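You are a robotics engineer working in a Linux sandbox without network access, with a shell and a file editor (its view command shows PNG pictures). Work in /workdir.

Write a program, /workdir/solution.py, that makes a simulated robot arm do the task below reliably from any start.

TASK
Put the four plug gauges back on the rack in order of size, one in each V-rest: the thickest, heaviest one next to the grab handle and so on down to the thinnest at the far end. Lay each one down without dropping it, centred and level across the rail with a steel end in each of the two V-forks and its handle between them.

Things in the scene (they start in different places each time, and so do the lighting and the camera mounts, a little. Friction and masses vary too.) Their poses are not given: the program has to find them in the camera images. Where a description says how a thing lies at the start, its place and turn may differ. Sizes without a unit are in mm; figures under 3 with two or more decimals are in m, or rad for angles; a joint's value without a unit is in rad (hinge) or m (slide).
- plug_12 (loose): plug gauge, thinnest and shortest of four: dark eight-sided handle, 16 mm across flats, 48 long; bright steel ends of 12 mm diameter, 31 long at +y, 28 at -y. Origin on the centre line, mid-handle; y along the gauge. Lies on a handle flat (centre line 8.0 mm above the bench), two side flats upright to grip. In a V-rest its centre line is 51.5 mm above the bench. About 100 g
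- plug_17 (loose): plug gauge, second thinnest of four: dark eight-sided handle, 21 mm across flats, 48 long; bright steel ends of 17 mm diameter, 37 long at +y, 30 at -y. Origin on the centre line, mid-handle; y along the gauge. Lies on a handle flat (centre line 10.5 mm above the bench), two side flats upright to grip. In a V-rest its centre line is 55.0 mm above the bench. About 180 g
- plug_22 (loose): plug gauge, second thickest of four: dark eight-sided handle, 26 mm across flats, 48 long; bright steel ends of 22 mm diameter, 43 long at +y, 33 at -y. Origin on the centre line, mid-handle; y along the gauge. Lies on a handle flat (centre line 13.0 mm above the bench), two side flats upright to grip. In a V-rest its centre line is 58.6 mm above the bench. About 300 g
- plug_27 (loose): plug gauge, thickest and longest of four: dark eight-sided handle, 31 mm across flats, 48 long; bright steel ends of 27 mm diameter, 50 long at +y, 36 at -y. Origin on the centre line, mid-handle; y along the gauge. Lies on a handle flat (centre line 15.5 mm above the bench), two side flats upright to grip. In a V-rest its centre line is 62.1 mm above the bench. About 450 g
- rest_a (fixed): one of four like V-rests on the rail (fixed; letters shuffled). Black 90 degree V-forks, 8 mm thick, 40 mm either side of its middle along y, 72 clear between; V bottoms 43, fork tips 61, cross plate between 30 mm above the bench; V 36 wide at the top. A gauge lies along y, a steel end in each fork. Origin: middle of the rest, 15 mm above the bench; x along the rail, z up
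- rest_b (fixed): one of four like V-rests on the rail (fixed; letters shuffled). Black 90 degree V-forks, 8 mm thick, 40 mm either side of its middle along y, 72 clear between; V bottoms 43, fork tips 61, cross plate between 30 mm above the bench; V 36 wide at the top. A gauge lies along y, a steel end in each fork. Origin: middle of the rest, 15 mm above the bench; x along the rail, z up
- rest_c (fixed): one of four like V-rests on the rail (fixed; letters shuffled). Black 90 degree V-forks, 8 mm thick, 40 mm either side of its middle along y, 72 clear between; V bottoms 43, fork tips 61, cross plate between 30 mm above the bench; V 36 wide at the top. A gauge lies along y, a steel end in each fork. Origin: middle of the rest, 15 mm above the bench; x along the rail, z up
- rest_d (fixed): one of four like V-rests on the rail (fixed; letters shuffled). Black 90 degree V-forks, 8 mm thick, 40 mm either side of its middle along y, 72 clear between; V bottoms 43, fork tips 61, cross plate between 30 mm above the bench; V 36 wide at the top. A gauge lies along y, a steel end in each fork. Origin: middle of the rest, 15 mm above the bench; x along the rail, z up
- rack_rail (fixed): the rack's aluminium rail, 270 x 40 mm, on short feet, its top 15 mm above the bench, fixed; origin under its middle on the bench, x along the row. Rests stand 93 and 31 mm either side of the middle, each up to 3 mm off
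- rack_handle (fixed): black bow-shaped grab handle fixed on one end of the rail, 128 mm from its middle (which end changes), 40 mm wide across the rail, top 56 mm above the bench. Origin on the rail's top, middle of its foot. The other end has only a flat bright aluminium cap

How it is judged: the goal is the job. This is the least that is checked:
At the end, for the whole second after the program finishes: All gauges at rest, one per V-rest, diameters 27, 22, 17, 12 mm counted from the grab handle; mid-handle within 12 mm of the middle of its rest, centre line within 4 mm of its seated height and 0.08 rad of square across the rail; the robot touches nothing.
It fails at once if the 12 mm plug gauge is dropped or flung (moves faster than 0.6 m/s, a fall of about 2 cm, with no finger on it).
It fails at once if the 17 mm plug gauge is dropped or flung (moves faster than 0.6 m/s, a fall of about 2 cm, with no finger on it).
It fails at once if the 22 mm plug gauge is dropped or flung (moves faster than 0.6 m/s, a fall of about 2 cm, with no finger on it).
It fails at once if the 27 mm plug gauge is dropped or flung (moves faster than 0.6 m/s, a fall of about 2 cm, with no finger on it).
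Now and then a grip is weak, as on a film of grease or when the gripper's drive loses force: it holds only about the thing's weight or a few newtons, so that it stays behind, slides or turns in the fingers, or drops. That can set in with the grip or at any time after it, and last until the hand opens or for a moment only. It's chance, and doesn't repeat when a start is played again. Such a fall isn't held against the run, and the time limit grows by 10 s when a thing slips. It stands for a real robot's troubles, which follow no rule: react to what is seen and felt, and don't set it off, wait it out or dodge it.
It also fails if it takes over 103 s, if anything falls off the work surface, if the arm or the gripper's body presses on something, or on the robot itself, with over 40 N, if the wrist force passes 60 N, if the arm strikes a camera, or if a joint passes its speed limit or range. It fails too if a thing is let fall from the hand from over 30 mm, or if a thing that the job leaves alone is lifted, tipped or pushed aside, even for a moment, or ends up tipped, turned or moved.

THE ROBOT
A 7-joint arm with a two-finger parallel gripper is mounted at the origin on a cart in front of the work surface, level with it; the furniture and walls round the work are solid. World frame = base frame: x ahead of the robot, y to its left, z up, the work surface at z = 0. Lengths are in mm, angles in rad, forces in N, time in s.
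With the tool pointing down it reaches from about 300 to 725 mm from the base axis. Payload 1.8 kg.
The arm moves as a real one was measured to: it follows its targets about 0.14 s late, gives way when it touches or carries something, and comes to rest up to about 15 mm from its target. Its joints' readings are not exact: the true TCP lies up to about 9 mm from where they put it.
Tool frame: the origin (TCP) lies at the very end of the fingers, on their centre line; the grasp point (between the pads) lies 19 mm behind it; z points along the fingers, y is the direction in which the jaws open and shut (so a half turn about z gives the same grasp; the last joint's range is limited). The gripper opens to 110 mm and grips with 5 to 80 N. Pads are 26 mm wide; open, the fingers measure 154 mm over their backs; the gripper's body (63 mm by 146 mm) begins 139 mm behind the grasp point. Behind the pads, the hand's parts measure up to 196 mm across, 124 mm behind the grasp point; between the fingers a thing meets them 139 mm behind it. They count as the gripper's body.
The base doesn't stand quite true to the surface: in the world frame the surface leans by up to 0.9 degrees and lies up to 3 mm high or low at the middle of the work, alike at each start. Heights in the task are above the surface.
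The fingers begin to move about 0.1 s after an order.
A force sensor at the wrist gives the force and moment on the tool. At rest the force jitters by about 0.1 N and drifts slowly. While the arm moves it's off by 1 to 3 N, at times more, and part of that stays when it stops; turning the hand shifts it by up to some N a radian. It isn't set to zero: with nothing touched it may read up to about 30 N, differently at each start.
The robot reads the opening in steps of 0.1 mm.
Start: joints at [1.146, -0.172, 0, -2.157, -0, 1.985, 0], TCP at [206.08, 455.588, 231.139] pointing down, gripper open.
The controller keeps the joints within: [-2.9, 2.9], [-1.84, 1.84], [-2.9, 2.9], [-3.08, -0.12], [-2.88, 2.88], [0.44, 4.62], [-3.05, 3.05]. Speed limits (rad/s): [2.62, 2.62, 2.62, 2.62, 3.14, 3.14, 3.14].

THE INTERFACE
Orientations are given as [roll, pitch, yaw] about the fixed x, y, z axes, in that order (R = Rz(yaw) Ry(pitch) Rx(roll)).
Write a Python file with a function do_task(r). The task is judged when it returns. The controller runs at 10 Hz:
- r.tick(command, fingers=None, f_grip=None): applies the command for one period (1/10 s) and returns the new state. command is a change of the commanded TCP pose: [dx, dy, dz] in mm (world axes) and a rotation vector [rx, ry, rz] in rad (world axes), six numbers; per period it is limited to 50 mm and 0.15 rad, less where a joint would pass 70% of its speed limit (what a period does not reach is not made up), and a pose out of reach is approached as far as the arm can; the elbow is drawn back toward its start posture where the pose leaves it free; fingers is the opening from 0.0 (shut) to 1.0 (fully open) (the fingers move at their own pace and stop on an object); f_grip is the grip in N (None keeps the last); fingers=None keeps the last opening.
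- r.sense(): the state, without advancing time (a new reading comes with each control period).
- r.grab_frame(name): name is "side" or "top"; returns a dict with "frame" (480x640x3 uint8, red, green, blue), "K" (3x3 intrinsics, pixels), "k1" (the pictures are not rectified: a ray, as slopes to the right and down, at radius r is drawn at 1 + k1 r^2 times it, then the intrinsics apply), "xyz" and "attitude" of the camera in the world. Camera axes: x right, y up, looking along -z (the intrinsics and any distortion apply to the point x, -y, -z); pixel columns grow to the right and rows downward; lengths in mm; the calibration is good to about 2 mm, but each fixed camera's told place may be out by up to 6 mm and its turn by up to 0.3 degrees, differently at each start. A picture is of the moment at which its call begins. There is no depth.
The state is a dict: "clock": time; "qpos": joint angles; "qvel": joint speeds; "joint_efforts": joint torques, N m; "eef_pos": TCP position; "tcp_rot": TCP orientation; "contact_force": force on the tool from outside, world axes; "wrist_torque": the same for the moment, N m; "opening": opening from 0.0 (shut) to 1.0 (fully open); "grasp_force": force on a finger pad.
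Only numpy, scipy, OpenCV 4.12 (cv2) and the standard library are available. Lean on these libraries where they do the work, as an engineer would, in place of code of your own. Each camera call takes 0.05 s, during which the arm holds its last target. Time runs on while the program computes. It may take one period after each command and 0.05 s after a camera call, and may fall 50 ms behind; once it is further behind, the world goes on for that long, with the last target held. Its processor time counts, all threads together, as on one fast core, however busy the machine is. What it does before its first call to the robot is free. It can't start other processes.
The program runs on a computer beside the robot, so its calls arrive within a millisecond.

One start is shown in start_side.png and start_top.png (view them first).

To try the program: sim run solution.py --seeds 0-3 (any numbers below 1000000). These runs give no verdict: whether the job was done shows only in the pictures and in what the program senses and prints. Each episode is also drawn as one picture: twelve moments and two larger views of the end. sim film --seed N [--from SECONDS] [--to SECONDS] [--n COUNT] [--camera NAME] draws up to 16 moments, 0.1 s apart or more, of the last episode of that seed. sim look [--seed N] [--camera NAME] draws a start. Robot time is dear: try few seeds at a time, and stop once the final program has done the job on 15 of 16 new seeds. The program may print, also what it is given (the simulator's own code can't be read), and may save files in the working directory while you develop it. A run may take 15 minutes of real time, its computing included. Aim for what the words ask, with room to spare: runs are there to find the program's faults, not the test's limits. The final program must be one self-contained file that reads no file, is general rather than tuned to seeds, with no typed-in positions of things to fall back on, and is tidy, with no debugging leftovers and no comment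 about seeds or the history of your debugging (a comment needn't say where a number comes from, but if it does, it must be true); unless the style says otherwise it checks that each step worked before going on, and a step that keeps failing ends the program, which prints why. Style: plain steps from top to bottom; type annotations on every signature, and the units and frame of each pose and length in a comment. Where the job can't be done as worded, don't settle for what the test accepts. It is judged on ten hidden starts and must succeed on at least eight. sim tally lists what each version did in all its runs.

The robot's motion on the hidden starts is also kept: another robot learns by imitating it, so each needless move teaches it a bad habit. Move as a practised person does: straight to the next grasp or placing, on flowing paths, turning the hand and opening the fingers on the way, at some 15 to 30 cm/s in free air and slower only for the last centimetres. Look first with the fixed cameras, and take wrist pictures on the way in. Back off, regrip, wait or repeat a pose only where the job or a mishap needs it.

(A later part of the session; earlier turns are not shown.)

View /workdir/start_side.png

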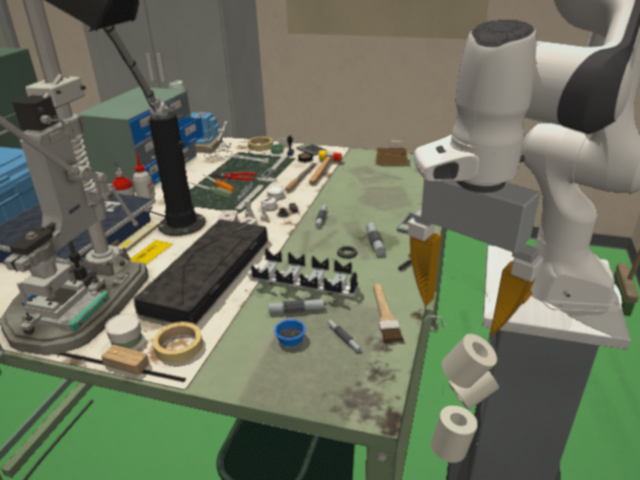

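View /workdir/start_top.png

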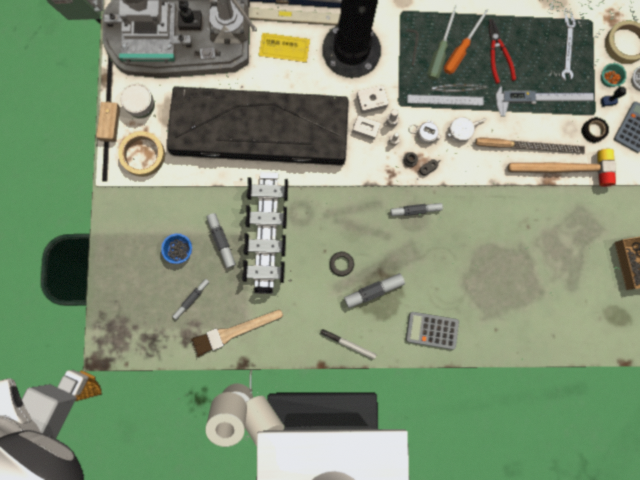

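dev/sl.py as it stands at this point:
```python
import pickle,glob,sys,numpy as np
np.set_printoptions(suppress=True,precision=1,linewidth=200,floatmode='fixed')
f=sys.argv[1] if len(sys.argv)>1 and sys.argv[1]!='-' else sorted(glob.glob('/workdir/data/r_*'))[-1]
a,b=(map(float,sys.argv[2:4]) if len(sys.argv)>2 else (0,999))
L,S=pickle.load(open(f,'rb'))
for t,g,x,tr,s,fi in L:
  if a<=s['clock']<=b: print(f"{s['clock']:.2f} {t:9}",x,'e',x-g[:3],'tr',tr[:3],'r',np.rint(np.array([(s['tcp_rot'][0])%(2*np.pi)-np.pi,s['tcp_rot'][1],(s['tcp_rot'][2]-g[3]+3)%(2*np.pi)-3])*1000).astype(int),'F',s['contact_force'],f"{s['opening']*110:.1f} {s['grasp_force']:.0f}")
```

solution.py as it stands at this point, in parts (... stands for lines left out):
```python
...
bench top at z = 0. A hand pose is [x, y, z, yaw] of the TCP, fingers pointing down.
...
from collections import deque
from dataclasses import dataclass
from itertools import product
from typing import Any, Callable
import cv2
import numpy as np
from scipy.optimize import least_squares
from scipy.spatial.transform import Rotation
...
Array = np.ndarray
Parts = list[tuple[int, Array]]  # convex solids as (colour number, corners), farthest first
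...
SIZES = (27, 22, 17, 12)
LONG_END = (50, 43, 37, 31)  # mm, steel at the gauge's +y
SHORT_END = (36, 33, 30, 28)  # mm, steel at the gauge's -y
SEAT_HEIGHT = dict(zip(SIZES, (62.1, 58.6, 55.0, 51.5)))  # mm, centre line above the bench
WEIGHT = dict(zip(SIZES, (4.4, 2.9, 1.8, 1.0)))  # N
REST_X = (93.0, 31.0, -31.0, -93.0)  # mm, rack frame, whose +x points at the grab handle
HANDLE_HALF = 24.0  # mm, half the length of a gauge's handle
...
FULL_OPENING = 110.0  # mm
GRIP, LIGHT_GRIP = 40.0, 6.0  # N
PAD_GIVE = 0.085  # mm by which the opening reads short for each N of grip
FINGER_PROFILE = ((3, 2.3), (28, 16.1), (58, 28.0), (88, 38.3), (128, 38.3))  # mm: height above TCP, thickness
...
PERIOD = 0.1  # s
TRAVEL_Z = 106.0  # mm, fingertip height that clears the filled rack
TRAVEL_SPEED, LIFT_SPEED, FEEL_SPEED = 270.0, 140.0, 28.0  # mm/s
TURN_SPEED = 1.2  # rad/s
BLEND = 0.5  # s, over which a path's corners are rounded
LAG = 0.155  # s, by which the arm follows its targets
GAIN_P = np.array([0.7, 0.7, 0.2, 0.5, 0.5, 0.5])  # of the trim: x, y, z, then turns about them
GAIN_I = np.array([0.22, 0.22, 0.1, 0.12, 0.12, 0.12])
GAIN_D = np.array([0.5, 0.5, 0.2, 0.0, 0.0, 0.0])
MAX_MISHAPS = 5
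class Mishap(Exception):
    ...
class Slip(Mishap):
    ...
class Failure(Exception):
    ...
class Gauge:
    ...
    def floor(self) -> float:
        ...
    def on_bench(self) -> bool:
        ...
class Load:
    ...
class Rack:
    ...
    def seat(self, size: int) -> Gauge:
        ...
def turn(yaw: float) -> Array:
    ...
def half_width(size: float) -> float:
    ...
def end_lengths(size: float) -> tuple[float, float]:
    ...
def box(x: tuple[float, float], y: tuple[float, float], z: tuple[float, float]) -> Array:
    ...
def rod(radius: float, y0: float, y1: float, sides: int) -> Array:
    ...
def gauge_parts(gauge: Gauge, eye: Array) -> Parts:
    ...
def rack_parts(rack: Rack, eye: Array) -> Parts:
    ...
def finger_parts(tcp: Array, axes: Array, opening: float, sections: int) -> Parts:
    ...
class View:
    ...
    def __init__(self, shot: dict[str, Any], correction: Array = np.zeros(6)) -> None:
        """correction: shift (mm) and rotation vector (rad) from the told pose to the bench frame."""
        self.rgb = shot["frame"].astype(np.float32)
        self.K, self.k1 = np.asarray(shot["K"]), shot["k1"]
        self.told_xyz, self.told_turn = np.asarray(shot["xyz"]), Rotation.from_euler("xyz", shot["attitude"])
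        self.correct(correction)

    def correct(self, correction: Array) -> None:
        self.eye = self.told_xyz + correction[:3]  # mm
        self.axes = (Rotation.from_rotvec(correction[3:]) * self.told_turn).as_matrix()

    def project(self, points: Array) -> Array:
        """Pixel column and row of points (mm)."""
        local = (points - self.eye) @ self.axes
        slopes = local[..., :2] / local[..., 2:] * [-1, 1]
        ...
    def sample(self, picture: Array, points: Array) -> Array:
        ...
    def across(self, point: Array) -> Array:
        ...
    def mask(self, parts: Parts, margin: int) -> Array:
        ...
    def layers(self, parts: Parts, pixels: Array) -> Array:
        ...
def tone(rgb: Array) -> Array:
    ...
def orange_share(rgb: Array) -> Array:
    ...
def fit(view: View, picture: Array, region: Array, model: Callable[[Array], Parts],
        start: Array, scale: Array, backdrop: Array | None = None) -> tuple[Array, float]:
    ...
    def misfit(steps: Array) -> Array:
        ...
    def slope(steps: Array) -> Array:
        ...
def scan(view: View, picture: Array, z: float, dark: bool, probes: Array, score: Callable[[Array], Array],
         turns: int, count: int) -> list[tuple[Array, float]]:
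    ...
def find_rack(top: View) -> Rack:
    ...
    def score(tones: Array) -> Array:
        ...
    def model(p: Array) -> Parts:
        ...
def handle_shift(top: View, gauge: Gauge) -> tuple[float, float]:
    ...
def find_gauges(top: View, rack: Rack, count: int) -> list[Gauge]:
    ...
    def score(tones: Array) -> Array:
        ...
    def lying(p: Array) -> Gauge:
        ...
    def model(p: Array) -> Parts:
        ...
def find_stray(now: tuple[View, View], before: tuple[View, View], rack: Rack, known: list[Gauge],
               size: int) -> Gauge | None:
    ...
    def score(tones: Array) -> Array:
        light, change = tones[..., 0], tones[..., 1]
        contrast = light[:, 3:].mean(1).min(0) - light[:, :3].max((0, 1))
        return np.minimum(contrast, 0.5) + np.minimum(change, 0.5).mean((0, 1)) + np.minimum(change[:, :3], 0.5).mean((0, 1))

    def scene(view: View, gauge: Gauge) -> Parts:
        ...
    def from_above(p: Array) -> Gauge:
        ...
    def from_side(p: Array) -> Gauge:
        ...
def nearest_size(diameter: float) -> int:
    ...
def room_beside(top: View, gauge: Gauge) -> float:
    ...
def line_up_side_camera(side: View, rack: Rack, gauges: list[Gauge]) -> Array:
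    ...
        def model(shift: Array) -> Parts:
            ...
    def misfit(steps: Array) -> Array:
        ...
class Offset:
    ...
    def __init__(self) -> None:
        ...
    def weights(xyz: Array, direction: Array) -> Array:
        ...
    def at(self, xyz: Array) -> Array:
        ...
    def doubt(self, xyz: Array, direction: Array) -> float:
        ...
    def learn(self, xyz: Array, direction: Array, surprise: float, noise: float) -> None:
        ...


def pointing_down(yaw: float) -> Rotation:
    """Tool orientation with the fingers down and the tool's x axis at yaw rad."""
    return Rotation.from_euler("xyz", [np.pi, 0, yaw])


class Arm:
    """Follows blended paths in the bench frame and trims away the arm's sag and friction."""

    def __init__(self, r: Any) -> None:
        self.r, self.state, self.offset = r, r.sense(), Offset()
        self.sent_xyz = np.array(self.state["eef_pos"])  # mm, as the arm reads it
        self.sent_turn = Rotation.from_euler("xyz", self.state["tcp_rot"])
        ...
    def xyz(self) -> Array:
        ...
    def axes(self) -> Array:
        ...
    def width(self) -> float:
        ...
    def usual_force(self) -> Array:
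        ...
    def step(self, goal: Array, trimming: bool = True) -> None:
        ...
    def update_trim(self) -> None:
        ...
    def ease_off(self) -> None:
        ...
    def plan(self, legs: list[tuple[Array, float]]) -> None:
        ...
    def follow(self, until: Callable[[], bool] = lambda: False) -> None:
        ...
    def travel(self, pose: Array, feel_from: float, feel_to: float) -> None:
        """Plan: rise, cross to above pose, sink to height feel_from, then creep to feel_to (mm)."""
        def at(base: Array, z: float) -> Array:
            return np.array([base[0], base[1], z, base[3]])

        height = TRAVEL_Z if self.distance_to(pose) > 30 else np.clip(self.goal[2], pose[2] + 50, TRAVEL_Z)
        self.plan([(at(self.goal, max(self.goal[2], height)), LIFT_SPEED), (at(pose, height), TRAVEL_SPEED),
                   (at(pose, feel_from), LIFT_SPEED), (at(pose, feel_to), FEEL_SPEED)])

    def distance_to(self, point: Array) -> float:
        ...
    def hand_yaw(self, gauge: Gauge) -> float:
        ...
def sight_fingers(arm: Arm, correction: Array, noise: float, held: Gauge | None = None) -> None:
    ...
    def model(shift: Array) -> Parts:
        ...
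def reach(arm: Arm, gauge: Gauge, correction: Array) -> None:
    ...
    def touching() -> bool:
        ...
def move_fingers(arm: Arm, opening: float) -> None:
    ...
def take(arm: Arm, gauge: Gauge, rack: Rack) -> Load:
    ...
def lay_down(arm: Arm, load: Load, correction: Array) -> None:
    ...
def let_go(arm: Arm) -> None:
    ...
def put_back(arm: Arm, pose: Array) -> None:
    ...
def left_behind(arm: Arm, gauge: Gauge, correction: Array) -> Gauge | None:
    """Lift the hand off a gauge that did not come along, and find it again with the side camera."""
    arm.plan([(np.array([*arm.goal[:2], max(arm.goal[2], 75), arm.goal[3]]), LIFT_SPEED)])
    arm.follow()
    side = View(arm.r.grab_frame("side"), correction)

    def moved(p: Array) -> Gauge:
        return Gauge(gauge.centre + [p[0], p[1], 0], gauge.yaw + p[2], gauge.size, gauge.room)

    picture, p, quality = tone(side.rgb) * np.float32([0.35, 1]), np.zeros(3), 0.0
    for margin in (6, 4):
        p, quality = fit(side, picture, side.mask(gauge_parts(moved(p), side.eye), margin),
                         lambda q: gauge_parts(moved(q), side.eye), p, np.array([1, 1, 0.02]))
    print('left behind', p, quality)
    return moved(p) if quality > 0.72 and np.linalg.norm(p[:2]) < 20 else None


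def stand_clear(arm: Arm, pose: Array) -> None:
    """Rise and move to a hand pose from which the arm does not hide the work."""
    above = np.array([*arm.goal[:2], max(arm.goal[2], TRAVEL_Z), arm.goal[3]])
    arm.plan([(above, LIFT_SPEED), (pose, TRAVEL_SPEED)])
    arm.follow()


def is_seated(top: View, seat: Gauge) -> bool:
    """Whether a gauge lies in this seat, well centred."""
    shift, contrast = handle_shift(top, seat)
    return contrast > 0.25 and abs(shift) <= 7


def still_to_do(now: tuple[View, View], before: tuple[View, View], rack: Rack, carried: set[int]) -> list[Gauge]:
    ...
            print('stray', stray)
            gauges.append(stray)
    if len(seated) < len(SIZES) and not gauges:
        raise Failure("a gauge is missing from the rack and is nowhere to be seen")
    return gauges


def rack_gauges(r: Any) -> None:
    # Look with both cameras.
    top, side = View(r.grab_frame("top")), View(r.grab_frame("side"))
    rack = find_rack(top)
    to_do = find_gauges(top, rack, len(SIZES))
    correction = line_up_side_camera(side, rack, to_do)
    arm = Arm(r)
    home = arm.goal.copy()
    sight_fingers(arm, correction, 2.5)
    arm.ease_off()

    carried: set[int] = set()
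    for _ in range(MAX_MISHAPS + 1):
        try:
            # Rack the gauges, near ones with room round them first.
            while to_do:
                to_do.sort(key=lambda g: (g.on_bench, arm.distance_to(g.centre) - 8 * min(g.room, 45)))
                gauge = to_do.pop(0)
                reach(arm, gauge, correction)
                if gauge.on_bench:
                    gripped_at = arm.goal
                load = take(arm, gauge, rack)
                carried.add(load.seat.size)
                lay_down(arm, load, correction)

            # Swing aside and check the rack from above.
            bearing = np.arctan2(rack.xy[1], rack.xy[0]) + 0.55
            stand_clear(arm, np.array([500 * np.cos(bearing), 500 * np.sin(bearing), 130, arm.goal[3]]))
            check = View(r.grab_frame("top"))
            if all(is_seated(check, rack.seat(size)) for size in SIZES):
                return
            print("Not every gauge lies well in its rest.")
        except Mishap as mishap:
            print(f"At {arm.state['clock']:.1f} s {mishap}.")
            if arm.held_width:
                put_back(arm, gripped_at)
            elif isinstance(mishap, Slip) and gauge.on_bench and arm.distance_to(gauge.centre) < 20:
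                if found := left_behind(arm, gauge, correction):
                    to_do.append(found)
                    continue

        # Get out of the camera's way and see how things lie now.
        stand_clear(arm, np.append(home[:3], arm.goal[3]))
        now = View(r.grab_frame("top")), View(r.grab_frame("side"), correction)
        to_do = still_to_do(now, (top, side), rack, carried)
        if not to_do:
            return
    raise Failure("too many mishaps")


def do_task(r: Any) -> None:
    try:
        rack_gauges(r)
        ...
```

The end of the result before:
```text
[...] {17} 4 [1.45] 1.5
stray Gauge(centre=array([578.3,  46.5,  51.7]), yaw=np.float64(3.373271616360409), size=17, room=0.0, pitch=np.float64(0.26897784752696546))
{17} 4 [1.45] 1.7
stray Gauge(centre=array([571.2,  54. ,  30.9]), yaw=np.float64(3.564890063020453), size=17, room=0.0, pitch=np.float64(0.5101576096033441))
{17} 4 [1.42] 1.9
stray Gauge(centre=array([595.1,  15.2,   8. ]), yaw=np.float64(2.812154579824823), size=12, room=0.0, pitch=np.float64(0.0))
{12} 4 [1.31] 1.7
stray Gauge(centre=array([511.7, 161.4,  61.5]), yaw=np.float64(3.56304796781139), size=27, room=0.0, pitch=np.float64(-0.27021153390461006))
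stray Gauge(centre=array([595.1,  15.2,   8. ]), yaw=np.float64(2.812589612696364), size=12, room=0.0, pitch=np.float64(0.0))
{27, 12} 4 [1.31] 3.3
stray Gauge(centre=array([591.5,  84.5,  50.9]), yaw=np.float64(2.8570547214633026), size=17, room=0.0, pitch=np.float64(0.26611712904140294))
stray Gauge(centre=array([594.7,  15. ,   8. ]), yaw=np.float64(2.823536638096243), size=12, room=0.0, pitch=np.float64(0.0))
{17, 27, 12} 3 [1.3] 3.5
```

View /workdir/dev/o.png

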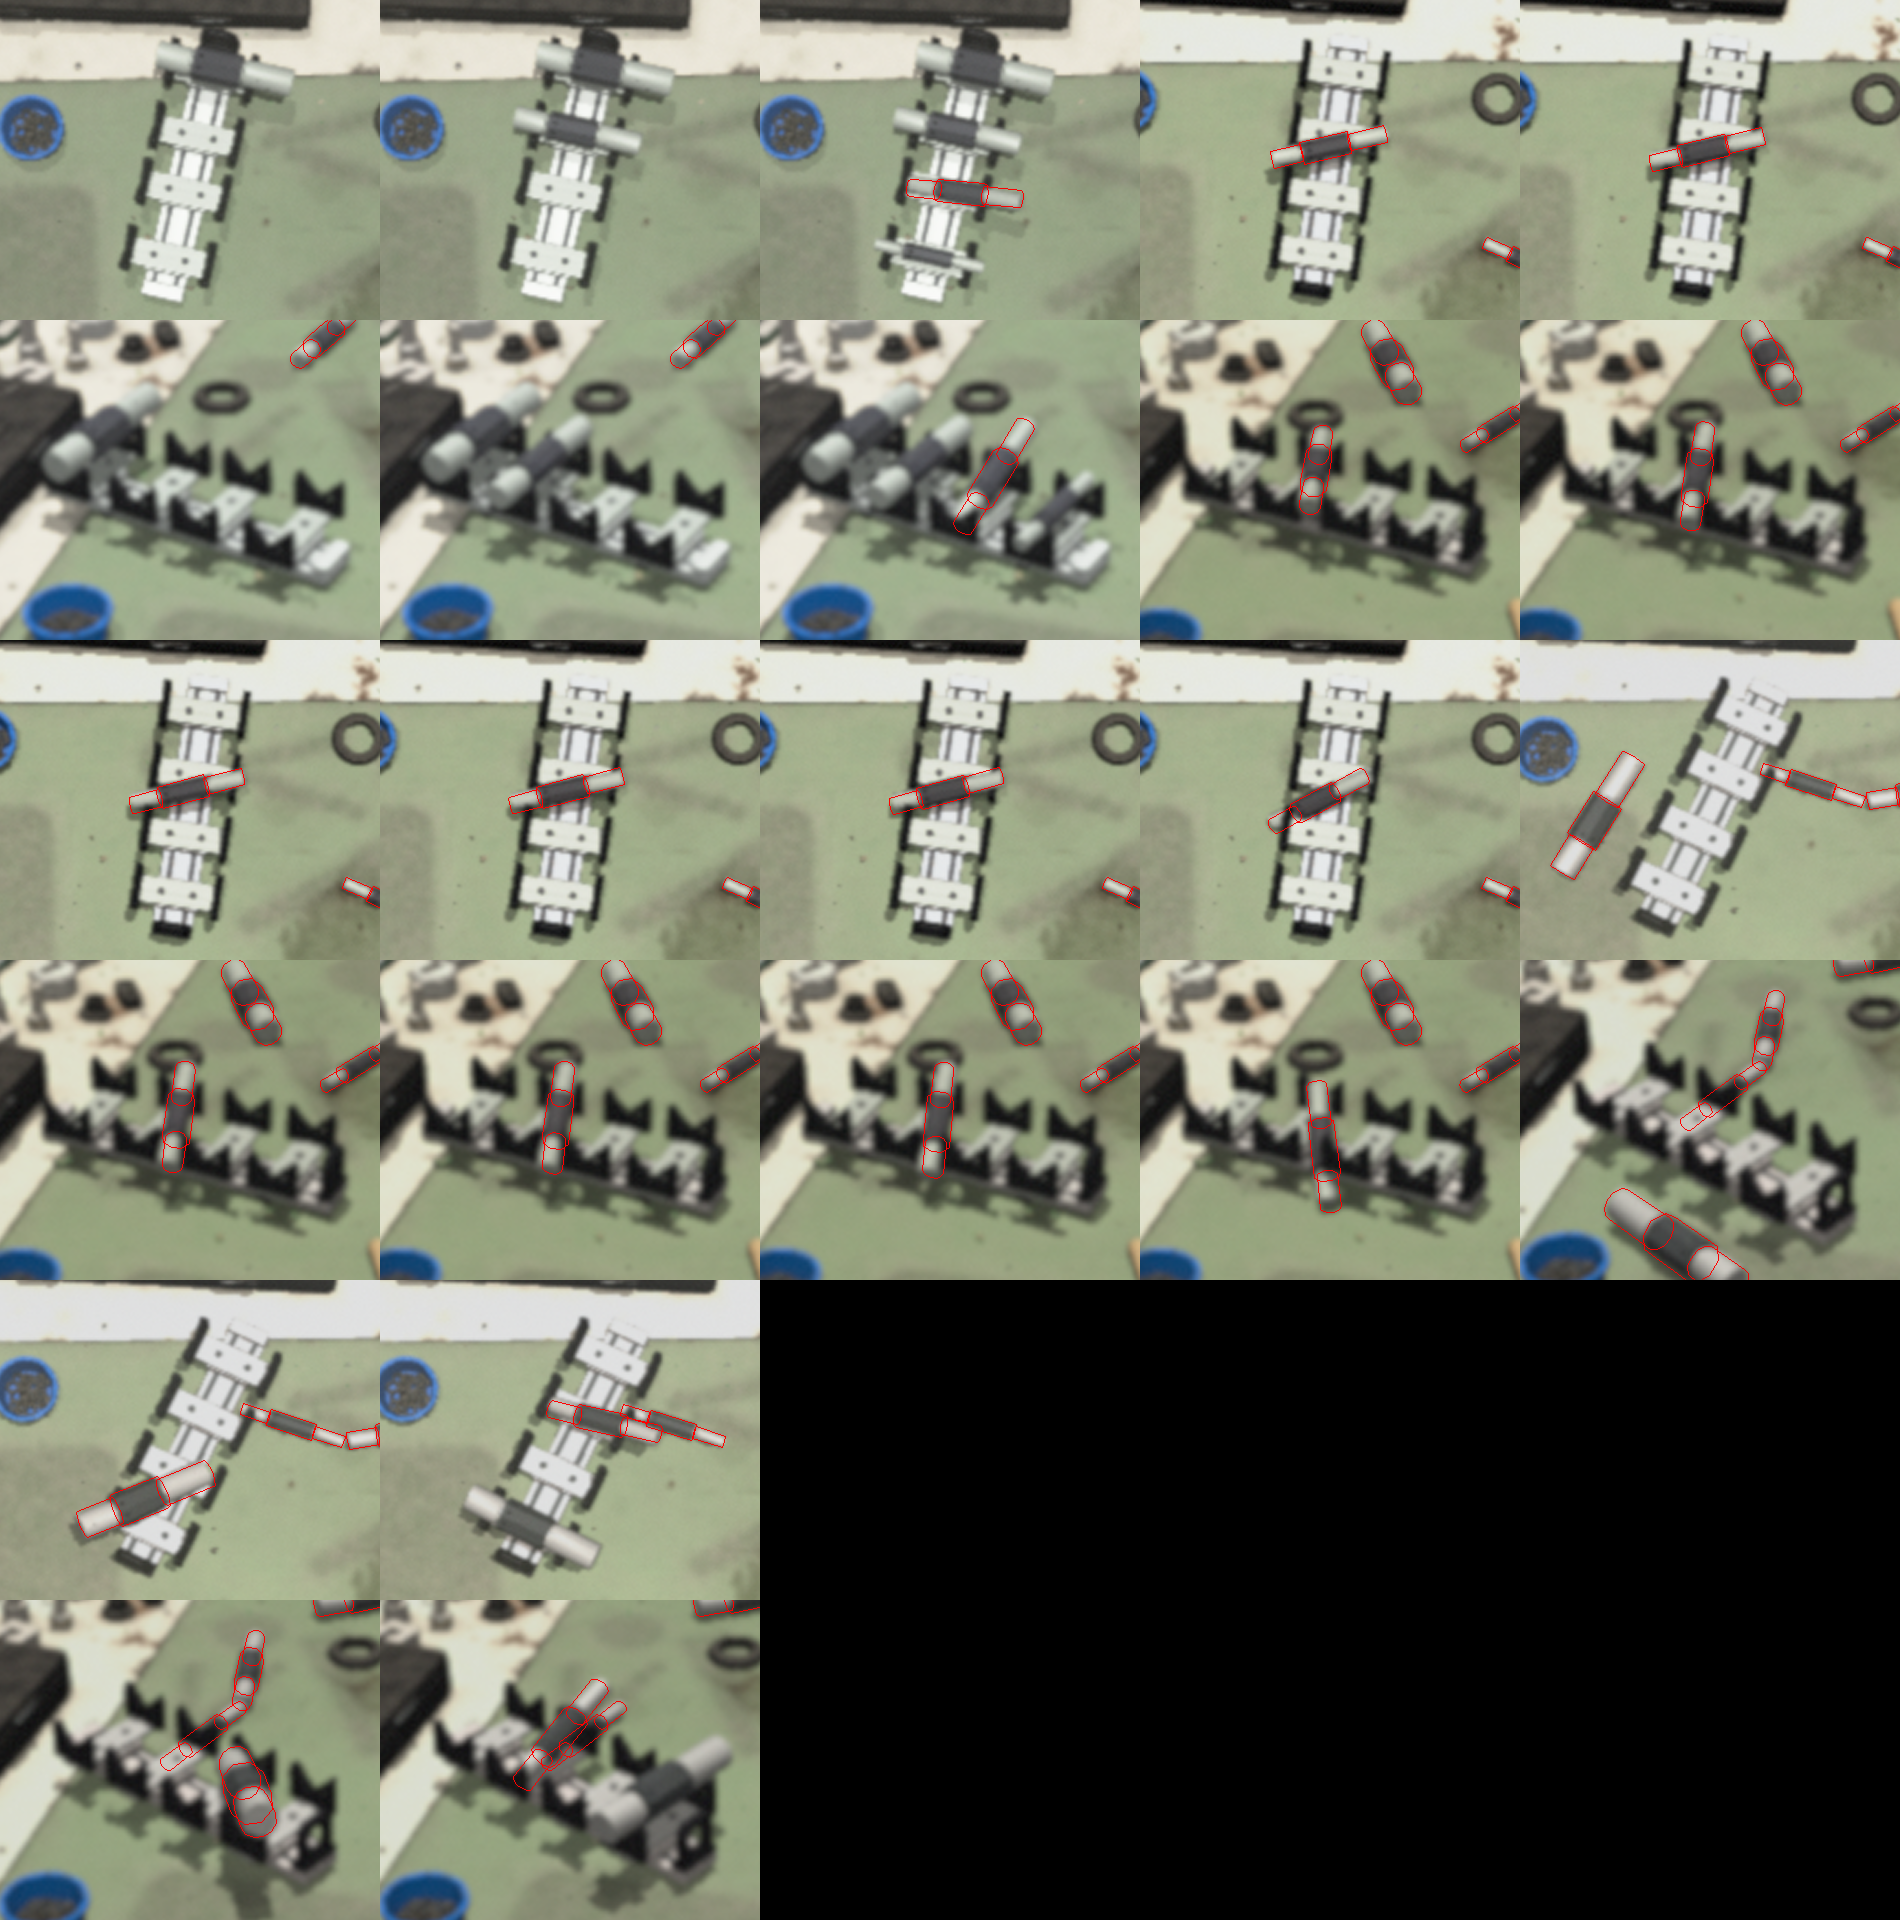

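```bash
cd /workdir; python3 - <<'E'
import re
s=open('solution.py').read()
def rep(a,b):
    global s
    assert s.count(a)==1,a
    s=s.replace(a,b)
s=re.sub(r" *print\((f\"picked|f\"seated|'stray'|'left behind').*\n","",s)
a=s.index("def stand_clear("); b=s.index("def is_seated")
s=s[:a]+'''def stand_clear(arm: Arm, xyz: Array) -> None:
    """Rise and swing round, without turning the wrist, to put the TCP at xyz (mm)."""
    swing = np.arctan2(xyz[1], xyz[0]) - np.arctan2(arm.goal[1], arm.goal[0])
    arm.plan([(at_height(arm.goal, max(arm.goal[2], TRAVEL_Z)), LIFT_SPEED),
              (np.append(xyz, arm.goal[3] + swing), TRAVEL_SPEED)])
    arm.follow()


'''+s[b:]
rep("""        def at(base: Array, z: float) -> Array:
            return np.array([base[0], base[1], z, base[3]])

""","")
rep("""        self.plan([(at(self.goal, max(self.goal[2], height)), LIFT_SPEED), (at(pose, height), TRAVEL_SPEED),
                   (at(pose, feel_from), LIFT_SPEED), (at(pose, feel_to), FEEL_SPEED)])""","""        self.plan([(at_height(self.goal, max(self.goal[2], height)), LIFT_SPEED),
                   (at_height(pose, height), TRAVEL_SPEED),
                   (at_height(pose, feel_from), LIFT_SPEED),
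                   (at_height(pose, feel_to), FEEL_SPEED)])""")
rep("class Arm:",'''def at_height(pose: Array, z: float) -> Array:
    """The hand pose moved to height z, mm."""
    return np.array([pose[0], pose[1], z, pose[3]])


class Arm:''')
rep("np.array([*arm.goal[:2], max(arm.goal[2], 75), arm.goal[3]])","at_height(arm.goal, max(arm.goal[2], 75))")
rep("np.sin(bearing), 130, arm.goal[3]]))","np.sin(bearing), 130]))")
rep("stand_clear(arm, np.append(home[:3], arm.goal[3]))","stand_clear(arm, home)")
rep("""    correction = line_up_side_camera(side, rack, to_do)
    arm = Arm(r)
    home = arm.goal.copy()
""","""    if not to_do:
        raise Failure("no gauge is to be seen on the bench")
    correction = line_up_side_camera(side, rack, to_do)

    # Take a first fix on the hand. Where it starts, the arm hides none of the work.
    arm = Arm(r)
    home = arm.xyz  # mm, bench frame
""")
rep("""def rack_gauges(r: Any) -> None:
""",'''def rack_gauges(r: Any) -> None:
    """The whole job; raises Failure or Mishap if it cannot be finished."""
''')
rep("""            if arm.held_width:
                put_back(arm, gripped_at)""","""            if arm.held_width:
                put_back(arm, gripped_at)""")
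rep("""                    gripped_at = arm.goal
""","""                    gripped_at = arm.goal  # hand pose over a free spot of the bench
""")
rep("# Rack the gauges, near ones with room round them first.","# Rack the gauges: any that lie on the rack first, then near ones with room round them.")
open('solution.py','w').write(s)
E
awk 'length>120{print FILENAME": "FNR}' solution.py; sed -n '/^# -* the arm/,$p' solution.py; python3 - <<'E'
import pickle,glob,numpy as np
Q=np.vstack([[l[4]['qpos'] for l in pickle.load(open(f,'rb'))[0]] for f in glob.glob('/workdir/data/r_*')]); print(Q.min(0).round(2),Q.max(0).round(2))
E
```

```text
solution.py: 389
# ---------------------------------------------------------------- the arm

class Offset:
    """Kalman estimate of (true TCP in the bench frame) - (TCP as read), linear over the bench."""

    def __init__(self) -> None:
        self.terms = np.zeros(9)  # mm; for each of x, y, z: constant, slope along x, slope along y
        self.covariance = np.diag(np.array([6, 3.5, 3.5, 6, 3.5, 3.5, 5, 3.5, 2.5]) ** 2)

    @staticmethod
    def weights(xyz: Array, direction: Array) -> Array:
        return np.kron(direction, [1, (xyz[0] - 500) / 300, xyz[1] / 300])

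    def at(self, xyz: Array) -> Array:
        """The offset at xyz, mm."""
        return self.weights(xyz, np.eye(3)) @ self.terms

    def doubt(self, xyz: Array, direction: Array) -> float:
        """Standard deviation of the offset at xyz along a unit direction, mm."""
        weights = self.weights(xyz, direction)
        return np.sqrt(weights @ self.covariance @ weights)

    def learn(self, xyz: Array, direction: Array, surprise: float, noise: float) -> None:
        """At xyz the hand proved to be surprise +- noise mm further along direction than thought."""
        weights = self.weights(xyz, direction)
        variance = weights @ self.covariance @ weights + noise ** 2
        if surprise ** 2 < 20 * variance:
            gain = self.covariance @ weights / variance
            self.terms += gain * surprise
            self.covariance -= np.outer(gain, weights @ self.covariance)


def pointing_down(yaw: float) -> Rotation:
    """Tool orientation with the fingers down and the tool's x axis at yaw rad."""
    return Rotation.from_euler("xyz", [np.pi, 0, yaw])


def at_height(pose: Array, z: float) -> Array:
    """The hand pose moved to height z, mm."""
    return np.array([pose[0], pose[1], z, pose[3]])


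class Arm:
    """Follows blended paths in the bench frame and trims away the arm's sag and friction."""

    def __init__(self, r: Any) -> None:
        self.r, self.state, self.offset = r, r.sense(), Offset()
        self.sent_xyz = np.array(self.state["eef_pos"])  # mm, as the arm reads it
        self.sent_turn = Rotation.from_euler("xyz", self.state["tcp_rot"])
        self.goal = np.append(self.sent_xyz, self.state["tcp_rot"][2])  # hand pose last asked for
        self.past_goals = deque([np.append(self.state["clock"], self.goal)], maxlen=4)  # time, hand pose
        self.forces = deque([np.array(self.state["contact_force"])] * 9, maxlen=9)
        self.path: deque[Array] = deque()
        self.trim = np.zeros(6)  # shift (mm) and rotation vector (rad) added to every goal
        self.error, self.integral = np.zeros(6), np.zeros(6)  # likewise
        self.fingers, self.grip = FULL_OPENING, GRIP  # orders: mm and N
        self.held_width = 0.0  # mm, across the handle being carried
        self.sunk = 0.0  # mm, descent during the last period

    @property
    def xyz(self) -> Array:
        """Best estimate of the TCP, mm."""
        return self.state["eef_pos"] + self.offset.at(self.state["eef_pos"])

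    @property
    def axes(self) -> Array:
        """The tool's axes, as columns."""
        return Rotation.from_euler("xyz", self.state["tcp_rot"]).as_matrix()

    @property
    def width(self) -> float:
        """Width of whatever is between the pads, mm."""
        return self.state["opening"] * FULL_OPENING + PAD_GIVE * self.state["grasp_force"]

    @property
    def usual_force(self) -> Array:
        """The wrist force over the last second, N: the zero against which a touch is felt."""
        return np.median(self.forces, 0)

    def step(self, goal: Array, trimming: bool = True) -> None:
        """Ask for a hand pose for one period."""
        shift = goal[:3] - self.offset.at(goal) + self.trim[:3] - self.sent_xyz
        twist = (Rotation.from_rotvec(self.trim[3:]) * pointing_down(goal[3]) * self.sent_turn.inv()).as_rotvec()
        shift *= 45 / max(45, np.linalg.norm(shift))
        twist *= 0.145 / max(0.145, np.linalg.norm(twist))
        height = self.state["eef_pos"][2]
        self.state = self.r.tick([*shift, *twist], self.fingers / FULL_OPENING, self.grip)
        self.sent_xyz, self.sent_turn = self.sent_xyz + shift, Rotation.from_rotvec(twist) * self.sent_turn
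        self.goal, self.sunk = goal, height - self.state["eef_pos"][2]
        self.past_goals.append(np.append(self.state["clock"], goal))
        self.forces.append(np.array(self.state["contact_force"]))
        if trimming:
            self.update_trim()
        if self.held_width and self.width < self.held_width - 4:
            self.held_width = 0.0
            raise Slip("the gauge slipped out of the fingers")

    def update_trim(self) -> None:
        """PID on the gap between the hand and where, running late, it is due to be."""
        times, *columns = np.transpose(self.past_goals)
        due = np.array([np.interp(times[-1] - LAG, times, column) for column in columns])
        tilt = (pointing_down(due[3]) * Rotation.from_matrix(self.axes).inv()).as_rotvec()
        error = np.append(np.clip(due[:3] - self.xyz, -8, 8), np.clip(tilt, -0.02, 0.02))
        crossing = np.linalg.norm((self.goal - due)[:2]) > 9  # friction met on the way is no guide to the descent
        self.integral += GAIN_I * error
        if crossing:
            self.integral[[0, 1, 3, 4, 5]] *= 0.5
        self.trim = self.integral + GAIN_P * error + GAIN_D * (error - self.error)
        self.error = error

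    def ease_off(self) -> None:
        """Stop pressing: make the place where the hand now is its goal."""
        here = np.append(self.xyz, self.goal[3])
        self.trim[:2] = 0.5 * (self.trim[:2] + self.goal[:2] - here[:2])
        self.trim[2] = 2.0
        self.goal, self.integral, self.error = here, self.trim.copy(), np.zeros(6)
        self.past_goals = deque([np.append(self.state["clock"], here)], maxlen=4)

    def plan(self, legs: list[tuple[Array, float]]) -> None:
        """Plan a path with rounded corners through (hand pose, speed in mm/s) legs."""
        poses = np.array([self.goal] + [pose for pose, _ in legs])
        moves = np.diff(poses, axis=0)
        spans = np.maximum(np.linalg.norm(moves[:, :3], axis=1) / [speed for _, speed in legs],
                           np.abs(moves[:, 3]) / TURN_SPEED)
        knots = np.append(0, np.cumsum(spans + 1e-3))
        times = np.arange(PERIOD, knots[-1] + BLEND + PERIOD, PERIOD)[:, None] - np.linspace(0, BLEND, 11)
        self.path = deque(np.stack([np.interp(times, knots, column).mean(1) for column in poses.T], 1))

    def follow(self, until: Callable[[], bool] = lambda: False) -> None:
        """Follow the planned path to its end, or until the condition holds."""
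        free = self.usual_force
        while self.path and not until():
            self.step(self.path.popleft())
            if np.linalg.norm(self.forces[-1] - free) > 22:
                self.ease_off()
                raise Mishap("the hand ran into something")

    def travel(self, pose: Array, feel_from: float, feel_to: float) -> None:
        """Plan: rise, cross to above pose, sink to height feel_from, then creep to feel_to (mm)."""
        height = TRAVEL_Z if self.distance_to(pose) > 30 else np.clip(self.goal[2], pose[2] + 50, TRAVEL_Z)
        self.plan([(at_height(self.goal, max(self.goal[2], height)), LIFT_SPEED),
                   (at_height(pose, height), TRAVEL_SPEED),
                   (at_height(pose, feel_from), LIFT_SPEED),
                   (at_height(pose, feel_to), FEEL_SPEED)])

    def distance_to(self, point: Array) -> float:
        """Level distance from the TCP to a point or hand pose, mm."""
        return np.linalg.norm(self.xyz[:2] - point[:2])

    def hand_yaw(self, gauge: Gauge) -> float:
        """The yaw (rad) that puts the jaws across a gauge with the least turning of the wrist."""
        bearing = np.arctan2(gauge.centre[1], gauge.centre[0])
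        choices = [gauge.yaw + np.pi / 2 + k * np.pi for k in range(-5, 5)]
        return min((yaw for yaw in choices if abs(yaw - bearing) < 2.65), key=lambda yaw: abs(yaw - self.goal[3]))


def sight_fingers(arm: Arm, correction: Array, noise: float, held: Gauge | None = None) -> None:
    """Find the fingers in a side picture and learn the arm's offset, good to noise mm."""
    side = View(arm.r.grab_frame("side"), correction)
    tcp, axes, opening = arm.xyz, arm.axes, arm.state["opening"] * FULL_OPENING
    across = side.across(tcp)

    def model(shift: Array) -> Parts:
        return finger_parts(tcp + shift @ across, axes, opening, len(FINGER_PROFILE))

    tips = finger_parts(tcp, axes, opening, 3)
    col, row, width, height = cv2.boundingRect(side.mask(tips, 18).astype(np.uint8))
    window, picture = np.s_[row:row + height, col:col + width], np.zeros(side.rgb.shape[:2], np.float32)
    picture[window] = orange_share(side.rgb[window])
    mounts = [(1, box((-20, 20), (-opening / 2 - 42, opening / 2 + 42), (-250, -98)) @ axes.T + tcp)]
    clear = ~side.mask(mounts + (gauge_parts(held, side.eye) if held else []), 1)
    shift, quality = np.zeros(2), 0.0
    for margin in (8, 4):
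        region = side.mask(finger_parts(tcp + shift @ across, axes, opening, 3), margin) & clear
        shift, quality = fit(side, picture, region, model, shift, np.ones(2))
    if quality > 0.75:
        for direction, found in zip(across, shift):
            arm.offset.learn(tcp, direction, found - (arm.xyz - tcp) @ direction, noise)


# ---------------------------------------------------------------- the steps

def reach(arm: Arm, gauge: Gauge, correction: Array) -> None:
    """Bring the open fingers down round a gauge's balance point."""
    sideways, lengthways, up = turn(gauge.yaw).T
    long_end, short_end = end_lengths(gauge.size)
    balance = 0.43 * (long_end - short_end) if gauge.on_bench else 0.0  # mm from mid-handle
    target = gauge.centre + balance * lengthways - half_width(gauge.size) * up
    slack = np.clip((gauge.room - 18) / 2, 5, 8 + 1.5 * arm.offset.doubt(target, sideways))  # mm, beside each pad
    spread = 2 + 2.5 * arm.offset.doubt(target, up)  # mm, within which the bench will be felt

    # Travel, opening the fingers and checking where they are on the way.
    arm.travel(np.append(target, arm.hand_yaw(gauge)), target[2] + max(spread + 3, 14),
               -spread - 12 if gauge.on_bench else target[2])
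    arm.follow(until=lambda: arm.xyz[2] > TRAVEL_Z - 20 or arm.distance_to(target) < 30)
    arm.fingers = 2 * (half_width(gauge.size) + slack)
    arm.follow(until=lambda: arm.distance_to(target) < 10)
    sight_fingers(arm, correction, 0.6)
    arm.follow(until=lambda: arm.xyz[2] < target[2] + spread + 10)

    # Feel for the bench with the fingertips.
    free = arm.usual_force

    def touching() -> bool:
        push = arm.forces[-1][2] - free[2]
        return push > 8 or (push > 2.5 and arm.sunk < 1.2)

    arm.follow(until=touching)
    found = touching() and abs(arm.xyz[2]) < spread + 3
    if gauge.on_bench and found:
        arm.offset.learn(arm.xyz, up, -arm.xyz[2], 0.4)
    arm.ease_off()
    if gauge.on_bench and not found:
        raise Mishap("the fingertips did not come down on the bench")


def move_fingers(arm: Arm, opening: float) -> None:
    """Open or close to opening (mm) on the spot, and wait until the fingers have stopped."""
    arm.fingers = opening
    for period in range(8):
        before = arm.width
        arm.step(arm.goal, trimming=False)
        if period > 0 and (abs(arm.width - opening) < 3 or abs(arm.width - before) < 1.5):
            break


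def take(arm: Arm, gauge: Gauge, rack: Rack) -> Load:
    """Close on the handle and set off for the gauge's seat; a grip that gives way is made again."""
    opening = arm.fingers
    for _ in range(3):
        arm.grip = GRIP
        move_fingers(arm, 0.0)
        as_seen = abs(arm.width - 2 * half_width(gauge.size)) < 3
        size = int(gauge.size) if as_seen else nearest_size(arm.width - 4)
        if abs(arm.width - 2 * half_width(size)) > 3:
            move_fingers(arm, opening)
            raise Mishap("the fingers closed on no handle")

        along = (gauge.centre - arm.xyz) @ arm.axes[:, 0]
        in_hand = np.array([along, 0.0, arm.xyz[2] - gauge.floor - half_width(size)])
        seat, gripped_z = rack.seat(size), arm.xyz[2]
        yaw = arm.hand_yaw(seat)
        pose = np.append(seat.centre - pointing_down(yaw).apply(in_hand), yaw)
        arm.held_width = arm.width
        arm.travel(pose, pose[2] + 18 + 40 * abs(gauge.pitch), pose[2] - 35)
        arm.follow(until=lambda: arm.xyz[2] > gripped_z + 1.5 or arm.state["grasp_force"] < GRIP / 2)
        if arm.xyz[2] > gripped_z + 1.5:
            return Load(seat, in_hand, pose, gauge.on_bench)
        print("The grip went weak; gripping again.")
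        let_go(arm)
    raise Mishap("the grip stays weak")


def lay_down(arm: Arm, load: Load, correction: Array) -> None:
    """Carry the gauge on to its rest, seat it by feel and let go."""
    along_rail, _, up = turn(load.seat.yaw).T
    seat_z = load.pose[2]

    # Travel, checking where the fingers are on the way.
    arm.follow(until=lambda: arm.distance_to(load.pose) < 8)
    sight_fingers(arm, correction, 0.9, Gauge(arm.xyz + arm.axes @ load.in_hand, load.seat.yaw, load.seat.size))
    arm.follow(until=lambda: arm.xyz[2] < seat_z + (16 if load.level else 35))

    # Sink until the forks carry the gauge, yielding along the rail so that the V centres it.
    # Stopping high means that it has slid or turned in the fingers: a light grip lets it settle.
    free, give = arm.usual_force, 0.0
    tolerance = 3 + 1.5 * arm.offset.doubt(load.pose, up) if load.level else 9.0  # mm
    while arm.path:
        push, high = arm.forces[-1] - free, arm.xyz[2] - seat_z
        stopped = push[2] > WEIGHT[load.seat.size] + 3 and arm.sunk < 0.6
        if (stopped and high < tolerance) or high < -tolerance - 3 or push[2] > 28:
            break
        touching = push[2] > 1.5
        if stopped or (push[2] > 2.5 and not load.level):
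            arm.grip = LIGHT_GRIP
        if touching:
            give += np.clip(0.4 * push @ along_rail, -1.5, 1.5)
        arm.step(arm.path.popleft() + np.append(give * along_rail, 0), trimming=not touching)
    high = arm.xyz[2] - seat_z
    if high > tolerance + 3 or arm.forces[-1][2] - free[2] < WEIGHT[load.seat.size] / 2:
        arm.grip = GRIP
        arm.ease_off()
        raise Mishap("the gauge found no seat")
    if load.level and arm.grip == GRIP and abs(high) < tolerance:
        arm.offset.learn(arm.xyz, up, -high, 0.8)
    let_go(arm)


def let_go(arm: Arm) -> None:
    """Stop pressing and open just enough to clear the handle."""
    opening, arm.held_width = arm.held_width + 10, 0.0
    arm.ease_off()
    move_fingers(arm, opening)


def put_back(arm: Arm, pose: Array) -> None:
    """Lay the held gauge on the bench, at the hand pose where it was gripped."""
    arm.travel(pose, 30, -15)
    arm.follow(until=lambda: arm.distance_to(pose) < 8)
    free = arm.usual_force
    arm.follow(until=lambda: arm.forces[-1][2] - free[2] > 10)
    let_go(arm)


def left_behind(arm: Arm, gauge: Gauge, correction: Array) -> Gauge | None:
    """Lift the hand off a gauge that did not come along, and find it again with the side camera."""
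    arm.plan([(at_height(arm.goal, max(arm.goal[2], 75)), LIFT_SPEED)])
    arm.follow()
    side = View(arm.r.grab_frame("side"), correction)

    def moved(p: Array) -> Gauge:
        return Gauge(gauge.centre + [p[0], p[1], 0], gauge.yaw + p[2], gauge.size, gauge.room)

    picture, p, quality = tone(side.rgb) * np.float32([0.35, 1]), np.zeros(3), 0.0
    for margin in (6, 4):
        p, quality = fit(side, picture, side.mask(gauge_parts(moved(p), side.eye), margin),
                         lambda q: gauge_parts(moved(q), side.eye), p, np.array([1, 1, 0.02]))
    return moved(p) if quality > 0.72 and np.linalg.norm(p[:2]) < 20 else None


def stand_clear(arm: Arm, xyz: Array) -> None:
    """Rise and swing round, without turning the wrist, to put the TCP at xyz (mm)."""
    swing = np.arctan2(xyz[1], xyz[0]) - np.arctan2(arm.goal[1], arm.goal[0])
    arm.plan([(at_height(arm.goal, max(arm.goal[2], TRAVEL_Z)), LIFT_SPEED),
              (np.append(xyz, arm.goal[3] + swing), TRAVEL_SPEED)])
    arm.follow()


def is_seated(top: View, seat: Gauge) -> bool:
    """Whether a gauge lies in this seat, well centred."""
    shift, contrast = handle_shift(top, seat)
    return contrast > 0.25 and abs(shift) <= 7


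def still_to_do(now: tuple[View, View], before: tuple[View, View], rack: Rack, carried: set[int]) -> list[Gauge]:
    """The gauges that are not in their seats; carried holds the sizes picked up so far."""
    seated = [rack.seat(size) for size in carried if is_seated(now[0], rack.seat(size))]
    gauges = find_gauges(now[0], rack, len(SIZES) - len(seated))
    for size in carried - {gauge.size for gauge in seated + gauges}:
        if len(seated + gauges) < len(SIZES) and (stray := find_stray(now, before, rack, seated + gauges, size)):
            gauges.append(stray)
    if len(seated) < len(SIZES) and not gauges:
        raise Failure("a gauge is missing from the rack and is nowhere to be seen")
    return gauges


def rack_gauges(r: Any) -> None:
    """The whole job; raises Failure or Mishap if it cannot be finished."""
    # Look with both cameras.
    top, side = View(r.grab_frame("top")), View(r.grab_frame("side"))
    rack = find_rack(top)
    to_do = find_gauges(top, rack, len(SIZES))
    if not to_do:
        raise Failure("no gauge is to be seen on the bench")
    correction = line_up_side_camera(side, rack, to_do)

    # Take a first fix on the hand. Where it starts, the arm hides none of the work.
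    arm = Arm(r)
    home = arm.xyz  # mm, bench frame
    sight_fingers(arm, correction, 2.5)
    arm.ease_off()

    carried: set[int] = set()
    for _ in range(MAX_MISHAPS + 1):
        try:
            # Rack the gauges: any that lie on the rack first, then near ones with room round them.
            while to_do:
                to_do.sort(key=lambda g: (g.on_bench, arm.distance_to(g.centre) - 8 * min(g.room, 45)))
                gauge = to_do.pop(0)
                reach(arm, gauge, correction)
                if gauge.on_bench:
                    gripped_at = arm.goal  # hand pose over a free spot of the bench
                load = take(arm, gauge, rack)
                carried.add(load.seat.size)
                lay_down(arm, load, correction)

            # Swing aside and check the rack from above.
            bearing = np.arctan2(rack.xy[1], rack.xy[0]) + 0.55
            stand_clear(arm, np.array([500 * np.cos(bearing), 500 * np.sin(bearing), 130]))
            check = View(r.grab_frame("top"))
            if all(is_seated(check, rack.seat(size)) for size in SIZES):
                return
            print("Not every gauge lies well in its rest.")
        except Mishap as mishap:
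            print(f"At {arm.state['clock']:.1f} s {mishap}.")
            if arm.held_width:
                put_back(arm, gripped_at)
            elif isinstance(mishap, Slip) and gauge.on_bench and arm.distance_to(gauge.centre) < 20:
                if found := left_behind(arm, gauge, correction):
                    to_do.append(found)
                    continue

        # Get out of the camera's way and see how things lie now.
        stand_clear(arm, home)
        now = View(r.grab_frame("top")), View(r.grab_frame("side"), correction)
        to_do = still_to_do(now, (top, side), rack, carried)
        if not to_do:
            return
    raise Failure("too many mishaps")


def do_task(r: Any) -> None:
    try:
        rack_gauges(r)
        print("All four gauges are in their rests.")
    except (Failure, Mishap) as reason:
        print(f"Stopped: {reason}.")
[-0.5  -0.57 -0.6  -2.68 -0.23  1.97 -2.62] [ 1.15  0.72  0.5  -1.45  0.18  2.6   2.15]
```

```bash
cd /workdir; python3 - <<'E'
s=open('solution.py').read()
def rep(a,b):
    global s
    assert s.count(a)==1,a
    s=s.replace(a,b)
rep("arm.distance_to(target) < 10)","arm.distance_to(target) < 10 or arm.goal[2] < target[2] + 25)")
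rep("arm.distance_to(load.pose) < 8)","arm.distance_to(load.pose) < 8\n               or (arm.distance_to(load.pose) < 25 and arm.xyz[2] < seat_z + 20))")
rep("abs(arm.xyz[2]) < spread + 3","abs(arm.xyz[2]) < spread + 5")
rep("""        return np.minimum(contrast, 0.5) + np.minimum(change, 0.5).mean((0, 1)) + np.minimum(change[:, :3], 0.5).mean((0, 1))
""","""        return np.minimum(contrast, 0.5) + change.mean((0, 1)) + change[:, :3].mean((0, 1))
""")
rep("light, change = tones[..., 0], tones[..., 1]","light, change = tones[..., 0], np.minimum(tones[..., 1], 0.5)")
rep("""        shift *= 45 / max(45, np.linalg.norm(shift))
""","""        shift *= 45 / max(45, np.linalg.norm(shift))  # both stay inside the controller's limits
""")
rep("""        self.trim[2] = 2.0
""","""        self.trim[2] = 2.0  # mm, to unwind the joints' friction
""")
rep("maxlen=9)\n","maxlen=9)  # N, world axes\n")
rep("""self.covariance = np.diag(np.array([6, 3.5, 3.5, 6, 3.5, 3.5, 5, 3.5, 2.5]) ** 2)
""","""self.covariance = np.diag(np.array([6, 3.5, 3.5, 6, 3.5, 3.5, 5, 3.5, 2.5]) ** 2)  # mm^2
""")
rep("""    def weights(xyz: Array, direction: Array) -> Array:
""",'''    def weights(xyz: Array, direction: Array) -> Array:
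        """What each term adds along direction at xyz (mm); slopes count per 300 mm from mid-reach."""
''')
rep("""    def correct(self, correction: Array) -> None:
""",'''    def correct(self, correction: Array) -> None:
        """Set the camera's pose in the bench frame."""
''')
open('solution.py','w').write(s)
E
cp dev/inject.py dev/inject2.py; cat >> dev/inject2.py <<'E'
_n=[0]; _take=take; _weak=[0]; _lay2=lay_down
def take(arm,g,rack):
    _n[0]+=1
    if _n[0]==3:
        tr=arm.travel
        def once(*a): tr(*a); arm.grip=5.; arm.travel=tr
        arm.travel=once
    return _take(arm,g,rack)
def lay_down(arm,load,c):
    if _n[0]==4:
        arm.follow(until=lambda:arm.distance_to(load.pose)<60); raise Mishap('INJECTED, still holding')
    return _lay2(arm,load,c)
E
echo "[75]" > dev/plan.txt; cat solution.py dev/wrap.py dev/inject2.py > dev/faulty.py; sim run dev/faulty.py --seeds 16; python3 dev/sl.py | grep -E -B3 -A6 "put_back.*" | tail -32
```

```text
seed 16: ran (56.7 s, 1.65 s of it while the program computed)
  peaks (forces smoothed over 0.04 s; joint_speed as a share of its limit): {'wrist_N': 10.2, 'joint_speed': 0.41}
  printed:
    INJECT 75 [562.1  88.  109.7]
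    At 6.3 s the gauge slipped out of the fingers.
    The grip went weak; gripping again.
    At 29.8 s INJECTED, still holding.
    All four gauges are in their rests.
    surprises 1.8 2.1 6.3 -0.4 z-4.2 1.5 -1.4 0.2 -0.2 0.1 -0.7 z-0.2 0.4 -1.6 z-1.4 -1.6 1.3 z-1.2 -1.3 -1.1 z-0.3 0.4 0.1 z1.3 -0.5 0.6 z0.2 0.8 0.2 z0.9
    FINAL [(1.0, 0.72), (-1.0, 0.7), (1.5, 0.74), (-1.0, 0.64)]
    /workdir/data/r_1799217316.03.pkl
seed 16 drawn, picture: /workdir/pics/film_35_16.png
1 run
30.97 put_back:780 [ 563.0 -171.5  106.2] e [-19.8  34.5   2.2] tr [ 5.1  0.2 10.6] r [  3   2 -85] F [ 2.7 -1.4 -1.7] 27.6 40
31.07 put_back:780 [ 572.3 -194.1  105.0] e [-17.4  28.7   5.7] tr [ 5.2 -0.4 10.5] r [  4   5 -72] F [ 4.7 -1.3 -3.2] 27.6 40
31.17 put_back:780 [ 580.8 -213.9  102.3] e [-14.0  21.1  10.0] tr [ 4.5  0.6 10.3] r [  5   7 -58] F [ 4.5 -1.6 -0.6] 27.6 40
31.27 put_back:780 [ 587.5 -229.8   96.4] e [-10.5  13.0  13.8] tr [ 3.9  1.7 10.4] r [  7   8 -42] F [ 4.2 -2.6 -0.6] 27.6 40
31.37 put_back:780 [ 590.6 -239.9   87.1] e [-8.7  6.1 16.7] tr [ 6.8  1.4 10.8] r [ 12   5 -26] F [ 2.9 -0.5 -0.4] 27.6 40
31.47 put_back:780 [ 591.5 -244.4   75.2] e [-7.8  1.5 18.0] tr [ 9.5  0.1 11.3] r [ 18   0 -13] F [ 2.1 -1.3 -2.4] 27.6 40
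31.57 put_back:782 [ 593.5 -245.5   62.0] e [-5.9  0.5 16.1] tr [ 8.7 -0.3 11.5] r [19 -1 -6] F [ 2.3 -1.2 -3.0] 27.6 40
31.67 put_back:782 [ 596.1 -244.9   49.5] e [-3.2  1.1 12.7] tr [ 6.8 -0.9 11.7] r [17 -1 -2] F [ 2.7  0.5 -1.7] 27.6 40
31.77 put_back:782 [ 598.2 -244.5   38.9] e [-1.2  1.5  9.3] tr [ 5.9 -1.4 12.1] r [15 -1  0] F [ 3.1 -0.1 -3.7] 27.6 40
31.87 put_back:782 [ 599.0 -245.0   31.0] e [-0.3  0.9  6.5] tr [ 6.0 -0.7 12.2] r [14 -1  0] F [ 3.3  0.1 -2.7] 27.6 40
31.97 put_back:782 [ 599.2 -246.3   25.8] e [-0.1 -0.4  4.5] tr [ 6.3  0.6 12.0] r [14 -1 -1] F [ 2.7 -0.8 -1.8] 27.6 40
32.07 put_back:782 [ 599.5 -247.3   22.7] e [ 0.1 -1.4  4.2] tr [ 6.0  1.5 11.7] r [13  0 -1] F [ 3.1 -0.8 -1.6] 27.6 40
32.17 put_back:782 [ 600.1 -247.3   20.8] e [ 0.7 -1.3  5.1] tr [ 5.3  1.2 11.5] r [11  0 -1] F [ 3.5 -0.5 -1.9] 27.6 40
32.27 put_back:782 [ 600.5 -246.3   18.9] e [ 1.1 -0.3  6.0] tr [ 4.8  0.1 11.1] r [ 9  1 -1] F [ 3.3 -0.9 -1.5] 27.6 40
32.37 put_back:782 [ 600.3 -245.4   16.6] e [0.9 0.6 6.5] tr [ 5.0 -0.6 10.9] r [8 0 0] F [ 3.3 -0.4 -2.1] 27.6 40
32.47 put_back:782 [ 599.7 -245.4   13.7] e [0.3 0.6 6.4] tr [ 5.6 -0.3 10.8] r [8 0 0] F [ 3.3  0.1 -2.8] 27.6 40
32.57 put_back:782 [ 599.2 -246.1   10.7] e [-0.1 -0.2  6.1] tr [ 5.9  0.6 10.8] r [8 0 0] F [ 2.5  0.1 -1.5] 27.6 40
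32.67 put_back:782 [ 599.2 -246.8    7.5] e [-0.1 -0.8  5.8] tr [ 5.7  1.2 10.7] r [ 7  0 -1] F [ 3.4 -0.6 -1.8] 27.6 40
32.77 put_back:782 [ 599.6 -246.7    4.4] e [ 0.2 -0.7  5.5] tr [ 5.2  0.9 10.6] r [ 6  0 -1] F [ 2.9 -0.9 -1.5] 27.6 40
32.87 put_back:782 [ 599.8 -246.0    1.4] e [ 0.4 -0.0  5.3] tr [ 5.0  0.2 10.6] r [5 0 0] F [ 2.6 -0.6 -2.3] 27.6 40
32.97 put_back:782 [ 600.4 -246.0    0.9] e [ 1.0 -0.0  7.5] tr [4.2 0.6 9.3] r [4 1 0] F [ 2.3 -0.3  0.9] 27.6 40
33.07 put_back:782 [ 600.7 -246.2    0.8] e [ 1.3 -0.2 10.1] tr [3.9 0.8 8.1] r [3 2 0] F [ 2.0 -0.0  3.6] 27.6 40
33.17 put_back:782 [ 600.9 -246.3    0.7] e [ 1.5 -0.3 12.2] tr [3.4 0.9 7.0] r [2 2 0] F [1.5 0.0 5.8] 27.6 40
33.27 put_back:782 [ 601.1 -246.4    0.6] e [ 1.7 -0.4 13.7] tr [2.9 1.1 6.6] r [1 3 0] F [1.4 0.3 7.4] 27.6 40
33.37 put_back:782 [ 601.3 -246.4    0.6] e [ 1.9 -0.5 14.8] tr [2.4 1.2 5.8] r [0 3 0] F [1.3 0.2 8.7] 27.6 40
33.47 put_back:782 [ 601.4 -246.5    0.5] e [ 2.0 -0.5 15.4] tr [1.9 1.3 5.0] r [0 3 0] F [0.9 0.4 9.8] 27.6 41
33.57 move_fingers:702 [ 601.4 -246.5    0.6] e [ 0.0 -0.0  0.1] tr [-0.0  0.9  2.0] r [-1  3  0] F [1.5 0.5 8.4] 27.6 40
33.67 move_fingers:702 [ 601.2 -247.1    0.6] e [-0.2 -0.6  0.1] tr [-0.0  0.9  2.0] r [-1  3 -1] F [ 2.2 -0.6  4.3] 39.6 1
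33.77 stand_clear:807 [ 600.8 -247.9    0.6] e [-0.5 -1.4 -1.8] tr [0.7 2.9 2.0] r [-1  3 -1] F [ 1.7 -0.3  4.3] 41.7 1
33.87 stand_clear:807 [ 600.9 -247.7    0.6] e [-0.4 -1.2 -6.3] tr [0.4 2.2 2.4] r [-1  3 -1] F [ 1.5 -0.5  3.9] 41.9 1
33.97 stand_clear:807 [ 601.4 -247.4    1.3] e [  0.1  -0.9 -12.6] tr [-0.1  2.2  3.5] r [-2  3  0] F [ 2.5 -0.6  2.9] 42.0 0
34.07 stand_clear:807 [ 602.8 -247.2    4.3] e [  1.4  -0.7 -19.1] tr [-1.8  2.2  4.6] r [-5  6  1] F [ 2.5 -1.2  1.8] 42.0 0
```

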